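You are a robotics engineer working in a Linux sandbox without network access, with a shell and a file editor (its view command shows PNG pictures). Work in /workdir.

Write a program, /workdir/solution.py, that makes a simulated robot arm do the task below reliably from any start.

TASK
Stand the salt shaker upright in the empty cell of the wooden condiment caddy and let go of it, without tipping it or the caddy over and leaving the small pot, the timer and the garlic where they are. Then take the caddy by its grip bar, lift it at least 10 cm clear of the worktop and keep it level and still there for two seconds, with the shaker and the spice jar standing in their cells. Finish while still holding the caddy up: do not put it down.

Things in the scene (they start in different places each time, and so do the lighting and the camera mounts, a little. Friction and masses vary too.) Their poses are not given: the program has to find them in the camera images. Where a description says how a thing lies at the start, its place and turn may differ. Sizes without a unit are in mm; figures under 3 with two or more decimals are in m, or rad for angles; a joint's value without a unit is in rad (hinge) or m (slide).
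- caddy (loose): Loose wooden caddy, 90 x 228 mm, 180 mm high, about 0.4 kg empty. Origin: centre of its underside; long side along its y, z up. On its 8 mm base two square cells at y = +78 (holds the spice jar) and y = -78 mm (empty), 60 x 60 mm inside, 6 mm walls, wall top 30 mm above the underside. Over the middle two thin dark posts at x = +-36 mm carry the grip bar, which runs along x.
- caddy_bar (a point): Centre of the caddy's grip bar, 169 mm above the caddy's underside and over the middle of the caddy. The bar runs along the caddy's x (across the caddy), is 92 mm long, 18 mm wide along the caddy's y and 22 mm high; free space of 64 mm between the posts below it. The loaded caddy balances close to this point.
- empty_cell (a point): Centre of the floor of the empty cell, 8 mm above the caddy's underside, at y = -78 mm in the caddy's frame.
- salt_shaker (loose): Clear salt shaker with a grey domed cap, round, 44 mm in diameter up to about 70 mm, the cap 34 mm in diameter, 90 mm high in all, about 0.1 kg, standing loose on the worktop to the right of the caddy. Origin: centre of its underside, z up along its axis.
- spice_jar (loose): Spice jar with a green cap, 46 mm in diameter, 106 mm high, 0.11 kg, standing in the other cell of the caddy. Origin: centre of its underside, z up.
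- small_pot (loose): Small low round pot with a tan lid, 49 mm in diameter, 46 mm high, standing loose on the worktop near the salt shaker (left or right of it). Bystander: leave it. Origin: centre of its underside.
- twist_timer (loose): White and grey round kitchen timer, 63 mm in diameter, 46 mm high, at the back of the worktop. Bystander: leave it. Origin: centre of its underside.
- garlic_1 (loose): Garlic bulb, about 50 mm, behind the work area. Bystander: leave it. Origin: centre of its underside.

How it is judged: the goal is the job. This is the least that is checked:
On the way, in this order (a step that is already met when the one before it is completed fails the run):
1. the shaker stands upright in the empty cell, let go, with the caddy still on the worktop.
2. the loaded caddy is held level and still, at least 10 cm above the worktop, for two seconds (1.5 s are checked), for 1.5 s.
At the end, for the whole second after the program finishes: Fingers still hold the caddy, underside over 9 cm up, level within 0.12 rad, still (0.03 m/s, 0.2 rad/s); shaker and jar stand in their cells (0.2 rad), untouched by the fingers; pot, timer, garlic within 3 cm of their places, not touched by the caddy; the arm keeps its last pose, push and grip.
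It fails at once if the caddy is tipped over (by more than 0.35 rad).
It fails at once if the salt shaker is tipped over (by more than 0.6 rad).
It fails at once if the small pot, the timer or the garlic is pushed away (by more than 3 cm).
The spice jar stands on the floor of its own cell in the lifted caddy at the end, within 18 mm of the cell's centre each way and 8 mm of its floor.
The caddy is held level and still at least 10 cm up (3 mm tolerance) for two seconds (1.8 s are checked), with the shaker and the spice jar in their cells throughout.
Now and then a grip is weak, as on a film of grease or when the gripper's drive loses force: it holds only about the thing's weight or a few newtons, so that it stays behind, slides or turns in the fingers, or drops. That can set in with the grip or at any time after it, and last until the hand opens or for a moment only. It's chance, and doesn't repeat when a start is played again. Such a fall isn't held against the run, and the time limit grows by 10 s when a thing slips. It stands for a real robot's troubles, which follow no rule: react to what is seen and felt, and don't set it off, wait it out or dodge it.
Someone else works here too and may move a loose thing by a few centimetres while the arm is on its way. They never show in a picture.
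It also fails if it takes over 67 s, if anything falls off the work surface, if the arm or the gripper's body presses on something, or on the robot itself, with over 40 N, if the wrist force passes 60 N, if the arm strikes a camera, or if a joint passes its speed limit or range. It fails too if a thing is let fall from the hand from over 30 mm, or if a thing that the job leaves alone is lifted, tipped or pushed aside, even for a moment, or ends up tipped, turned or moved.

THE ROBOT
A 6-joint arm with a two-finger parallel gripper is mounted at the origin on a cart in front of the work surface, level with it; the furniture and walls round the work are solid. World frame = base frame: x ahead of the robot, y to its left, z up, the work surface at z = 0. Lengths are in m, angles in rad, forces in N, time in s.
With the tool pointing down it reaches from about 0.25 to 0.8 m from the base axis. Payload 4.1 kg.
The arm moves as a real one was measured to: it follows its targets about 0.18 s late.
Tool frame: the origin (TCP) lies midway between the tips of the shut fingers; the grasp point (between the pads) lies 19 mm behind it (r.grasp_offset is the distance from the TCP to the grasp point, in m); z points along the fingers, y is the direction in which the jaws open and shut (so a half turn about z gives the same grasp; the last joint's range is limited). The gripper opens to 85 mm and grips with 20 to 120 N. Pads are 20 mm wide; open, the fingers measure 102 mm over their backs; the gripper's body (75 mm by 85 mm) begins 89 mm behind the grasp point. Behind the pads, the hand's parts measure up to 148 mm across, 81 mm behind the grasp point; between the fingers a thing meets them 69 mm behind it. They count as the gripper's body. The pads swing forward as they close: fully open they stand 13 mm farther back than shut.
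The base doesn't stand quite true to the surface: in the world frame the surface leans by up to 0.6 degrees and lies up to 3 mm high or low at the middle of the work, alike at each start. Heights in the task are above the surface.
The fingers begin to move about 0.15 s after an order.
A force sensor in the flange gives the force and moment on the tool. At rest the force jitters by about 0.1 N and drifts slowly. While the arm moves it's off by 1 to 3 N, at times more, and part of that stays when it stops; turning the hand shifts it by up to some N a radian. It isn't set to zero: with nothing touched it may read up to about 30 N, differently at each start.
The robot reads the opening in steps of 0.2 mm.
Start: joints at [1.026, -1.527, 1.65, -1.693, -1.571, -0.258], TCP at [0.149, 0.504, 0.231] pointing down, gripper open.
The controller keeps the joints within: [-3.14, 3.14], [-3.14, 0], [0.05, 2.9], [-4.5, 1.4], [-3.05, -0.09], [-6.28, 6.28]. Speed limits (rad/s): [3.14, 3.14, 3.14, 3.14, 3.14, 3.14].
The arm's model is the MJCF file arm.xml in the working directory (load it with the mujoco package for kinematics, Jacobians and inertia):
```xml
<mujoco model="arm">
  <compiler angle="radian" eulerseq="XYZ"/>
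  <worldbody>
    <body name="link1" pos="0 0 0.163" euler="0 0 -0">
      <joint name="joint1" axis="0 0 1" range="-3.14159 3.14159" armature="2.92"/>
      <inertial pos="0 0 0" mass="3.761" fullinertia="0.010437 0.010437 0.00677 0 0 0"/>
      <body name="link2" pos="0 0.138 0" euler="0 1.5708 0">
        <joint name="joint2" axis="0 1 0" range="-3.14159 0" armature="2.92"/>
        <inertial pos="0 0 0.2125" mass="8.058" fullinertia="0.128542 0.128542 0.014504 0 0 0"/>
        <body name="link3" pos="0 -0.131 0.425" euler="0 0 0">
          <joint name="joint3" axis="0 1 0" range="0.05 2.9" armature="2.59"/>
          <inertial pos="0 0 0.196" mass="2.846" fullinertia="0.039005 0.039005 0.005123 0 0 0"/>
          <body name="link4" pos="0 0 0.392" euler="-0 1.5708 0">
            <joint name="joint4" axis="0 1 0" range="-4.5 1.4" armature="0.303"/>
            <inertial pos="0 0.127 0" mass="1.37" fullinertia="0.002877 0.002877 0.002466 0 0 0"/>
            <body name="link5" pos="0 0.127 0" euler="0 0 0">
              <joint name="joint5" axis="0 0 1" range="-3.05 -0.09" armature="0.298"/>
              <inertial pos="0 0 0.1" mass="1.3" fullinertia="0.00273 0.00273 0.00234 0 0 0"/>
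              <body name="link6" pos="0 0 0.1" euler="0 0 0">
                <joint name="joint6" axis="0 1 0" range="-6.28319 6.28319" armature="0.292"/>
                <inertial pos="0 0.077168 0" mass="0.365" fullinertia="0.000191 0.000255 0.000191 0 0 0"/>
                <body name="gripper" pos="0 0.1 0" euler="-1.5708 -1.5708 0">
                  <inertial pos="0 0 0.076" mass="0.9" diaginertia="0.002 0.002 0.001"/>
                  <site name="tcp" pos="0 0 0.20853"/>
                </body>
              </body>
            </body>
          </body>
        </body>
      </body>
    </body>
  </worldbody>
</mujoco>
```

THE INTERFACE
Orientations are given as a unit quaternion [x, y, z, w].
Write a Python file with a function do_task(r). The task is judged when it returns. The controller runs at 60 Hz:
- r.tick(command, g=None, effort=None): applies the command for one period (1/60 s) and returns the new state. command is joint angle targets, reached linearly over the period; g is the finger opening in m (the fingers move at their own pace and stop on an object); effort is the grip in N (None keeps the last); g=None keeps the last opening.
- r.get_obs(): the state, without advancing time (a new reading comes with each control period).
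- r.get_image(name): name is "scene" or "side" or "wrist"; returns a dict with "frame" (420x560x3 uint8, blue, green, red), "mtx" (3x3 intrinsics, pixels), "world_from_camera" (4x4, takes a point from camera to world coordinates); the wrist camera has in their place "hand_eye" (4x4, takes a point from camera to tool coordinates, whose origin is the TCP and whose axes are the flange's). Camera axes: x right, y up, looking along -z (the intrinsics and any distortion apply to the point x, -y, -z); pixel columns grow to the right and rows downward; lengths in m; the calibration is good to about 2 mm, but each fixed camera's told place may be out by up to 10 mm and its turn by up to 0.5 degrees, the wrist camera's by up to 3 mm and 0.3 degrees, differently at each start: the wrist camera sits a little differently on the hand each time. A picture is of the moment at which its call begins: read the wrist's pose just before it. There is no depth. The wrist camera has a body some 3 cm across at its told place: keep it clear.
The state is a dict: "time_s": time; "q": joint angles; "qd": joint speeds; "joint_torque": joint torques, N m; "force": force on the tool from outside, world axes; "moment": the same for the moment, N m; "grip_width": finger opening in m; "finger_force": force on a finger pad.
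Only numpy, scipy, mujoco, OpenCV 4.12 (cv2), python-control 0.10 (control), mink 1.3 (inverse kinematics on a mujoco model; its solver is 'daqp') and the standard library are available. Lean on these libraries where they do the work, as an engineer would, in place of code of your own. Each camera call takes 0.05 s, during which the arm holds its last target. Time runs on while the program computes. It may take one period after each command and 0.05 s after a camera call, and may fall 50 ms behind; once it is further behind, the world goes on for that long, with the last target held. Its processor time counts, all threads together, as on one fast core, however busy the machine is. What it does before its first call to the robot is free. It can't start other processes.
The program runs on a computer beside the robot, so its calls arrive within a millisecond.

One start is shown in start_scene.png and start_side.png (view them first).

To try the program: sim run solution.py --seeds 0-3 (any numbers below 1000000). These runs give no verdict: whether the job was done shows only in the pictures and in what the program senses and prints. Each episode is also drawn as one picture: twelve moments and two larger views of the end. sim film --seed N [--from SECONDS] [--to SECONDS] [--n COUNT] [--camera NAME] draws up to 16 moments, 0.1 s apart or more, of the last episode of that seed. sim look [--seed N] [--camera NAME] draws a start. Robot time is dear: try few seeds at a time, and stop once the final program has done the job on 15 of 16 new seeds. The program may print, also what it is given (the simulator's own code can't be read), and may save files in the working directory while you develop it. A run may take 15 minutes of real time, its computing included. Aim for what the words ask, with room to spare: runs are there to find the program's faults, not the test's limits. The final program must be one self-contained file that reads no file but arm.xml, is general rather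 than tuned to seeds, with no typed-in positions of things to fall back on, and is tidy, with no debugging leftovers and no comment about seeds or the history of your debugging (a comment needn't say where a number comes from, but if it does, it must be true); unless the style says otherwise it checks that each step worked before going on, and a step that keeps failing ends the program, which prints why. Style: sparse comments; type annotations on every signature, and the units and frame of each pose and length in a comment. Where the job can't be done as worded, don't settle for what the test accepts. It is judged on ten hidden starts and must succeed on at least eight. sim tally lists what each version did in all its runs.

View /workdir/start_scene.png

View /workdir/start_side.png

```bash
cd /workdir; ls -la; cat arm.xml | head -5; sim --help; sim run --help; sim look --help; sim film --help; nproc; python -V
```

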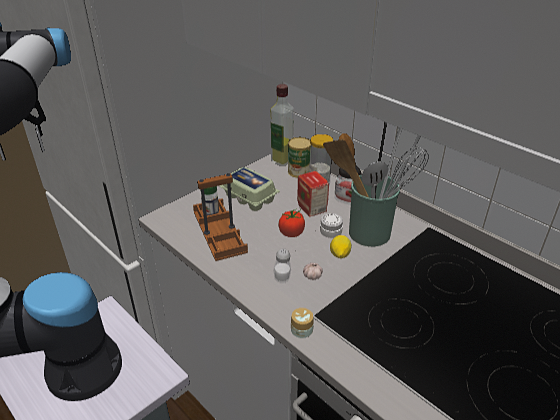

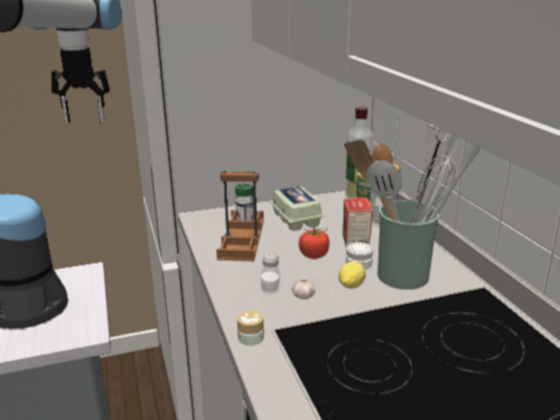

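```text
total 616
drwxr-xr-x  3 agent agent   4096 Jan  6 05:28 .
drwxr-xr-x 23 root  root    4096 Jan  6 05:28 ..
-rw-r--r--  1 agent agent   1909 Jan  1  1970 arm.xml
drwxr-xr-x  2 agent agent   4096 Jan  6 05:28 pics
-rw-r--r--  1 agent agent 323776 Jan  1  1970 start_scene.png
-rw-r--r--  1 agent agent 282687 Jan  1  1970 start_side.png
<mujoco model="arm">
  <compiler angle="radian" eulerseq="XYZ"/>
  <worldbody>
    <body name="link1" pos="0 0 0.163" euler="0 0 -0">
      <joint name="joint1" axis="0 0 1" range="-3.14159 3.14159" armature="2.92"/>
usage: sim [-h] {run,look,film,tally} ...

positional arguments:
  {run,look,film,tally}

options:
  -h, --help            show this help message and exit
usage: sim run [-h] [--seeds SEEDS] [--film] program

positional arguments:
  program

options:
  -h, --help     show this help message and exit
  --seeds SEEDS
  --film
usage: sim look [-h] [--seed SEED] [--camera CAMERA]

options:
  -h, --help       show this help message and exit
  --seed SEED
  --camera CAMERA
usage: sim film [-h] [--seed SEED] [--from START] [--to STOP] [--n N]
                [--camera CAMERA]

options:
  -h, --help       show this help message and exit
  --seed SEED
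  --from START
  --to STOP
  --n N
  --camera CAMERA
4
Python 3.13.15
```

```bash
cd /workdir; for s in 1 2 3 4 5 6; do sim look --seed $s; done; sim look --seed 1 --camera wrist; ls pics; sim tally
```

```text
picture: /workdir/pics/look_1.png
picture: /workdir/pics/look_2.png
picture: /workdir/pics/look_3.png
picture: /workdir/pics/look_4.png
picture: /workdir/pics/look_5.png
picture: /workdir/pics/look_6.png
picture: /workdir/pics/look_7.png
look_1.png
look_2.png
look_3.png
look_4.png
look_5.png
look_6.png
look_7.png
no runs yet
```

```bash
cd /workdir; python -c "
import cv2,numpy as np
ims=[cv2.imread(f'pics/look_{i}.png') for i in range(1,8)]
print([i.shape for i in ims])
cv2.imwrite('m.png',np.vstack([np.hstack(ims[:3]),np.hstack(ims[3:6])]))
"
```

View /workdir/m.png

View /workdir/pics/look_7.png

```text
[(420, 560, 3), (420, 560, 3), (420, 560, 3), (420, 560, 3), (420, 560, 3), (420, 560, 3), (420, 560, 3)]
```

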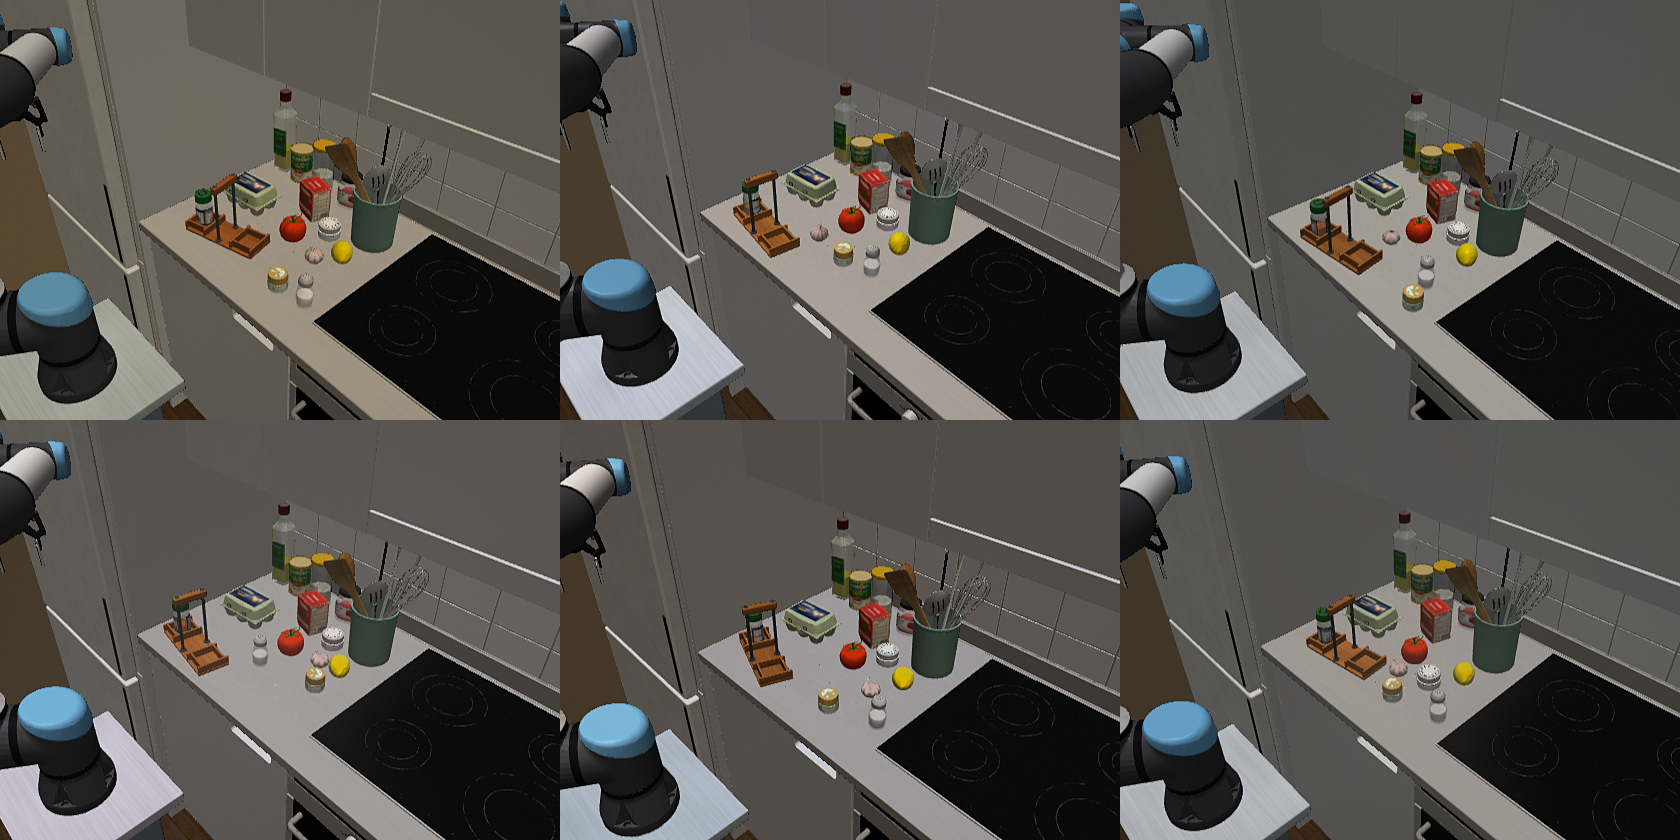

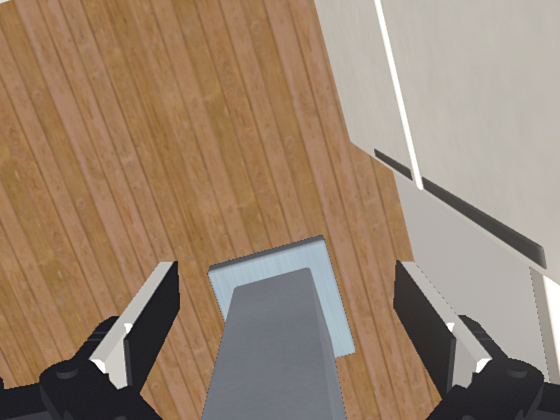

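```bash
cd /workdir; mkdir -p dev data; cat > dev/dump.py <<'E'
import numpy as np, pickle, time
def do_task(r):
    o=r.get_obs(); print(o, r.grasp_offset)
    d={}
    np.set_printoptions(precision=4,suppress=True)
    for n in ['scene','side','wrist']:
        d[n]=r.get_image(n)
        print(n,{k:v for k,v in d[n].items() if k!='frame'})
    d['obs']=o
    pickle.dump(d,open('data/start.pkl','wb'))
    print([a for a in dir(r) if not a.startswith('_')])
E
sim run dev/dump.py --seeds 1
```

```text
seed 1: ran (1.45 s)
  peaks (forces smoothed over 0.04 s; joint_speed as a share of its limit): {'wrist_N': 0.02, 'joint_speed': 0.0}
  printed:
    {'time_s': 0.0, 'q': array([ 1.025904, -1.527096,  1.649604, -1.6932  , -1.5708  , -0.258096]), 'qd': array([-0.00031797,  0.00035511, -0.00099363, -0.00056654,  0.00179572,
            0.00138555]), 'joint_torque': array([ 1.31342023e-01, -2.51580372e+01, -2.29438490e+01, -2.51248937e+00,
            1.11176878e-02,  3.26922659e-03]), 'force': array([  2.3819323 , -16.08242876,  -7.17880317]), 'moment': array([-0.17416762,  0.05865217, -0.1760876 ]), 'finger_force': 0.0, 'grip_width': 0.08537600000000001} 0.0188
    scene {'mtx': array([[521.1365,   0.    , 274.4837],
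           [  0.    , 521.1365, 205.9101],
           [  0.    ,   0.    ,   1.    ]]), 'world_from_camera': array([[ 0.7367,  0.3825, -0.5576, -0.1664],
           [-0.6762,  0.4137, -0.6096, -0.7808],
           [-0.0025,  0.8262,  0.5634,  0.879 ],
           [ 0.    ,  0.    ,  0.    ,  1.    ]])}
    side {'mtx': array([[571.5516,   0.    , 280.5747],
           [  0.    , 571.5516, 209.2106],
           [  0.    ,   0.    ,   1.    ]]), 'world_from_camera': array([[ 0.9465,  0.1438, -0.2888,  0.1858],
           [-0.3226,  0.3998, -0.858 , -1.1103],
           [-0.0079,  0.9052,  0.4248,  0.6558],
           [ 0.    ,  0.    ,  0.    ,  1.    ]])}
    wrist {'mtx': array([[471.6313,   0.    , 280.6432],
           [  0.    , 471.6313, 211.3375],
           [  0.    ,   0.    ,   1.    ]]), 'hand_eye': array([[-0.0004,  0.971 ,  0.239 ,  0.071 ],
           [ 1.    ,  0.0004, -0.0001, -0.0022],
           [-0.0002,  0.239 , -0.971 , -0.1883],
           [ 0.    ,  0.    ,  0.    ,  1.    ]])}
    ['IKError', 'get_image', 'get_obs', 'grasp_offset', 'tick']
1 run
```

```bash
cd /workdir; cat > dev/geo.py <<'E'
import numpy as np,pickle,cv2,mujoco
np.set_printoptions(precision=3,suppress=True)
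d=pickle.load(open('data/start.pkl','rb'))
def ray(c,u,v):
    K=d[c]['mtx'];T=d[c]['world_from_camera']
    x=np.array([(u-K[0,2])/K[0,0],-(v-K[1,2])/K[1,1],-1]);return T[:3,3],T[:3,:3]@x
def bp(c,u,v,z=0):
    o,r=ray(c,u,v);return o+r*(z-o[2])/r[2]
def proj(c,P):
    K=d[c]['mtx'];T=d[c]['world_from_camera']
    p=(np.array(P)-T[:3,3])@T[:3,:3]
    return np.array([K[0,2]+K[0,0]*p[0]/-p[2],K[1,2]-K[1,1]*p[1]/-p[2]])
out=[]
for c in ['scene','side']:
    im=cv2.resize(d[c]['frame'],None,fx=2,fy=2,interpolation=cv2.INTER_CUBIC)
    for x in np.arange(.3,.91,.1):
        for y in np.arange(-.4,.41,.1):
            p=(proj(c,[x,y,0])*2+.5).astype(int);cv2.circle(im,tuple(map(int,p)),2,(255,0,255),-1)
            if abs(y)<.01 or abs(x-.4)<.01: cv2.putText(im,f'{x:.1f},{y:.1f}',tuple(map(int,p)),0,.35,(255,255,0))
    out.append(im)
cv2.imwrite('m.png',np.hstack(out))
m=mujoco.MjModel.from_xml_path('arm.xml');da=mujoco.MjData(m);da.qpos[:]=d['obs']['q'];mujoco.mj_kinematics(m,da)
print(da.site_xpos,da.site_xmat.reshape(3,3),da.xpos)
E
python dev/geo.py
```

View /workdir/m.png

```text
[[0.149 0.504 0.231]] [[ 0.283  0.959 -0.   ]
 [ 0.959 -0.283 -0.   ]
 [-0.    -0.    -1.   ]] [[ 0.     0.     0.   ]
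 [ 0.     0.     0.163]
 [-0.118  0.072  0.163]
 [ 0.004  0.02   0.588]
 [ 0.205  0.352  0.54 ]
 [ 0.097  0.418  0.54 ]
 [ 0.149  0.504  0.54 ]
 [ 0.149  0.504  0.44 ]]
```

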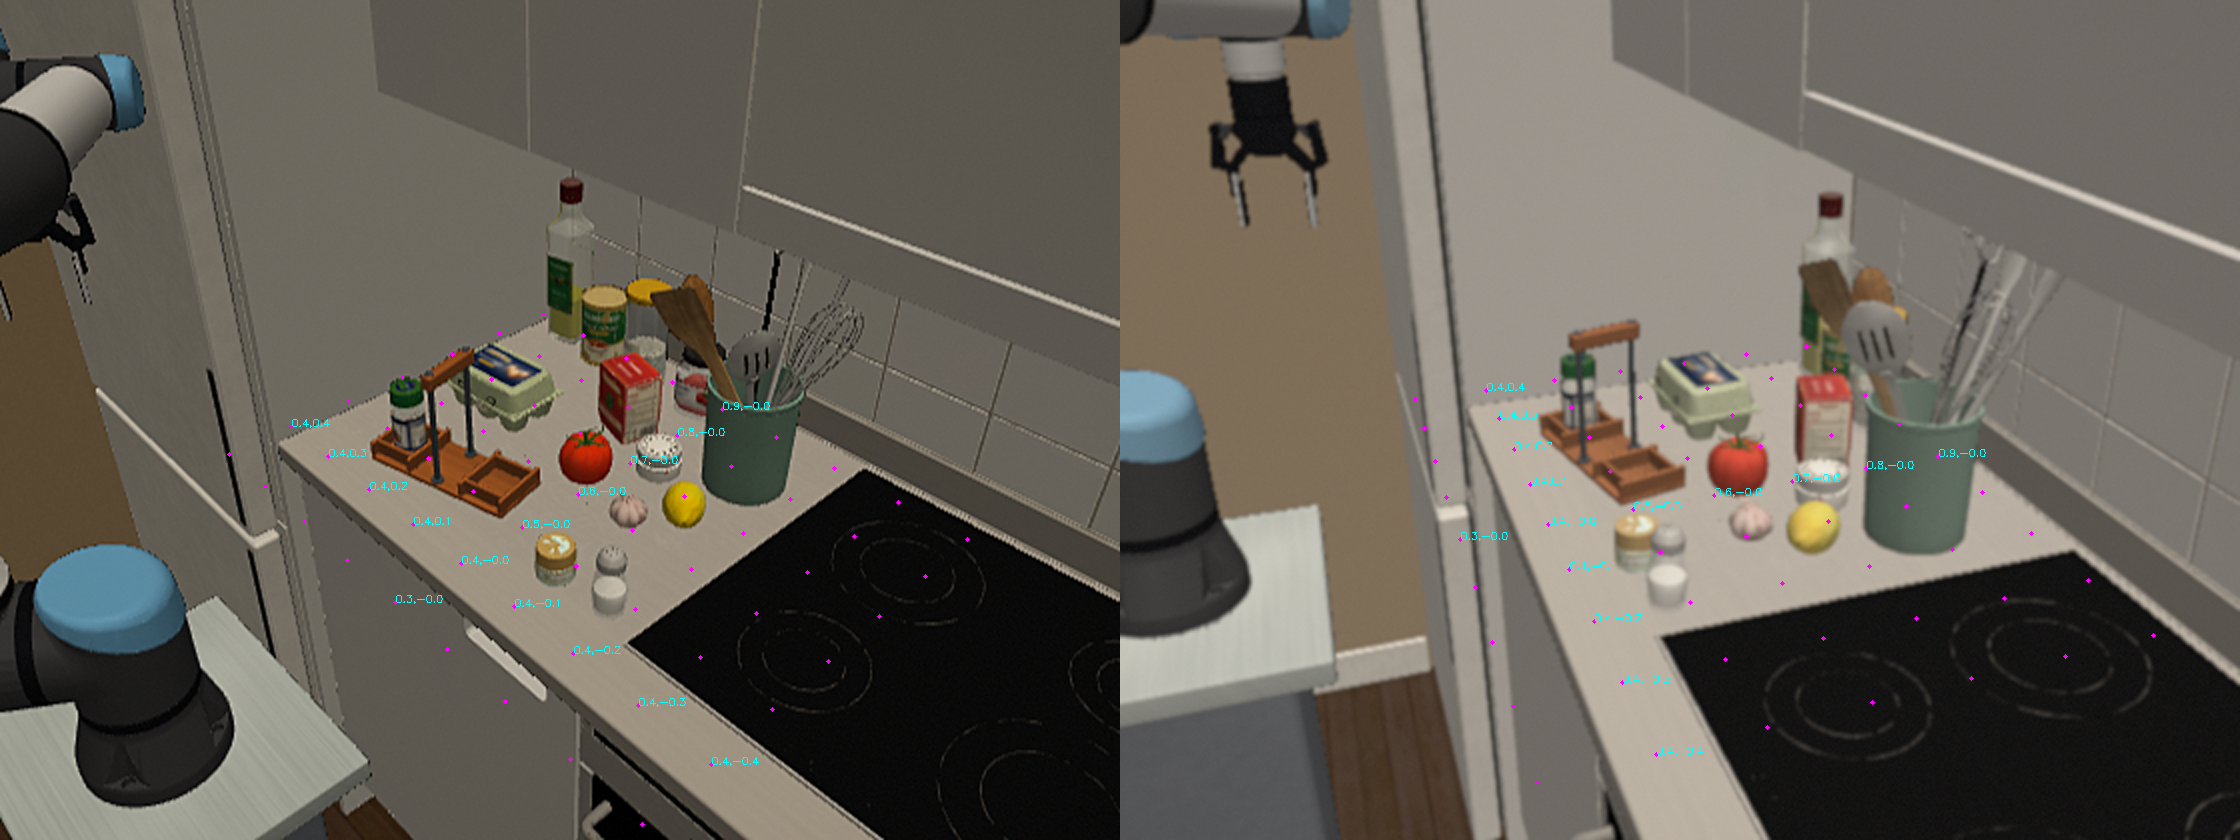

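```bash
cd /workdir; cat >> dev/geo.py <<'E'
def tri(a,b):
    A=np.zeros((3,3));B=np.zeros(3)
    for c,p in (('scene',a),('side',(b[0]-1120,b[1]))):
        o,r=ray(c,p[0]/2,p[1]/2);r/=np.linalg.norm(r);M=np.eye(3)-np.outer(r,r);A+=M;B+=M@o
    return np.linalg.solve(A,B)
print('cupboard',tri((378,92),(1612,60)))
print('hood handle',tri((745,187),(1805,93)), tri((735,232),(1802,150)))
print('fridge handle',tri((275,538),(1465,512)))
print('corner',tri((280,443),(1470,408)))
print('spatula',tri((652,294),(1800,265)))
print('shaker top',tri((611,550),(1668,527)))
print('bar',tri((447,366),(1604,334)))
print('crock',bp('scene',745/2,480/2),'tomato',bp('scene',586/2,458/2,.03),'lemon',bp('scene',684/2,503/2,.025),'egg',bp('scene',510/2,385/2,.04))
E
python dev/geo.py | tail -8
```

```text
cupboard [0.603 0.398 0.446]
hood handle [ 0.599 -0.218  0.498] [ 0.601 -0.21   0.448]
fridge handle [ 0.356  0.431 -0.21 ]
corner [ 0.377  0.4   -0.022]
spatula [ 0.683 -0.037  0.285]
shaker top [ 0.49  -0.167  0.073]
bar [0.519 0.168 0.156]
crock [ 0.788 -0.133  0.   ] tomato [0.636 0.022 0.03 ] lemon [ 0.666 -0.128  0.025] egg [0.669 0.218 0.04 ]
```

```bash
cd /workdir; cat > dev/base.py <<'E'
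import numpy as np, pickle, mujoco, mink, cv2, time, os
from scipy.spatial.transform import Rotation as Rot, Slerp
def orient(az,tilt=0.):
    return (Rot.from_euler('z',az)*Rot.from_euler('y',tilt)*Rot.from_euler('x',np.pi)).as_matrix()
class Arm:
    def __init__(s,r):
        s.r=r; s.m=mujoco.MjModel.from_xml_path('arm.xml'); s.d=mujoco.MjData(s.m)
        s.cfg=mink.Configuration(s.m); s.task=mink.FrameTask('tcp','site',1.,.3)
        s.o=r.get_obs(); s.cfg.update(s.o['q']); s.T=s.fk(s.o['q']); s.q=s.o['q'].copy()
    def fk(s,q):
        s.d.qpos[:]=q; mujoco.mj_kinematics(s.m,s.d); T=np.eye(4); T[:3,:3]=s.d.site_xmat[0].reshape(3,3); T[:3,3]=s.d.site_xpos[0]; return T
    def step(s,p,R):
        s.T=np.eye(4); s.T[:3,:3]=R; s.T[:3,3]=p
        s.task.set_target(mink.SE3.from_matrix(s.T))
        for _ in range(2): s.cfg.integrate_inplace(mink.solve_ik(s.cfg,[s.task],1.,'daqp',1e-8,limits=[]),1.)
        s.q=s.cfg.q.copy(); s.o=s.r.tick(s.q)
    def move(s,p,R,t):
        p0=s.T[:3,3].copy(); sl=Slerp([0,1],Rot.from_matrix([s.T[:3,:3],R])); n=int(t*60)
        for i in range(1,n+1):
            u=i/n; u=u**3*(10-15*u+6*u*u); s.step(p0+(np.array(p)-p0)*u,sl(min(u,1)).as_matrix())
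    def wait(s,t,g=None):
        for _ in range(int(t*60)): s.o=s.r.tick(s.q,g)
    def snap(s,n):
        o=s.r.get_obs(); im=s.r.get_image(n)
        T=s.fk(o['q'])@im['hand_eye'] if n=='wrist' else im['world_from_camera']
        return dict(frame=im['frame'],K=im['mtx'],T=T,name=n,tool=s.fk(o['q']))
E
cat dev/base.py > dev/s1.py; cat >> dev/s1.py <<'E'
def do_task(r):
    a=Arm(r); V=[a.snap('scene'),a.snap('side')]
    a.move([.2,.28,.30],orient(2.3),1.4)
    def look(p,R,t):
        a.move(p,R,t); a.wait(.45); V.append(a.snap('wrist')); print(np.round(a.fk(a.o['q'])[:3,3]-p,4),np.round(a.o['q'],2),np.round(a.o['force'],1))
    look([.42,.03,.30],orient(np.pi,.26),1.4)
    look([.45,.12,.26],orient(np.pi,.0),1.)
    look([.45,-.1,.18],orient(np.pi,.3),1.2)
    look([.42,.15,.33],orient(np.pi,1.0),1.8)
    look([.42,-.1,.33],orient(np.pi,1.2),1.4)
    look([.42,-.1,.45],orient(np.pi,1.2),1.)
    pickle.dump(V,open(f'data/s1_{len(os.listdir("data"))}.pkl','wb'))
E
sim run dev/s1.py --seeds 4; ls data pics
cat > dev/mont.py <<'E'
import sys,pickle,cv2,numpy as np
V=[v for f in sys.argv[1:] for v in pickle.load(open(f,'rb')) if v['name']=='wrist']
ims=[v['frame'] for v in V]
while len(ims)%3: ims.append(ims[0]*0)
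cv2.imwrite('m.png',np.vstack([np.hstack(ims[i:i+3]) for i in range(0,len(ims),3)]))
E
python dev/mont.py data/s1_1.pkl
```

View /workdir/m.png

```text
seed 4: ran (13.6 s)
  peaks (forces smoothed over 0.04 s; joint_speed as a share of its limit): {'wrist_N': 3.3, 'joint_speed': 1.0}
  printed:
    [-0.0001  0.0001 -0.    ] [-0.31 -1.99  1.93 -1.76 -1.49 -3.45] [-14.4  -0.9  -4.8]
    [-0.     -0.0001  0.    ] [-0.03 -1.68  1.72 -1.61 -1.57 -3.17] [-13.9  -2.   -5.5]
    [-0.      0.0001  0.    ] [-0.64 -1.86  2.17 -2.12 -1.39 -3.76] [-14.8  -2.3  -4.6]
    [ 0. -0. -0.] [ 0.1  -2.24  2.45 -2.78 -1.65 -3.09] [-16.5  -2.5  -5.1]
    [ 0.      0.0001 -0.    ] [-1.59 -2.69  2.44 -1.28 -0.37 -4.76] [-17.6  -0.9  -4.8]
    [-0.     -0.     -0.0001] [-1.59 -2.56  2.11 -1.08 -0.37 -4.76] [-16.7  -1.   -5.6]
seed 4 drawn, picture: /workdir/pics/film_2_4.png
1 run
data:
s1_1.pkl
start.pkl

pics:
film_2_4.png
look_1.png
look_2.png
look_3.png
look_4.png
look_5.png
look_6.png
look_7.png
```

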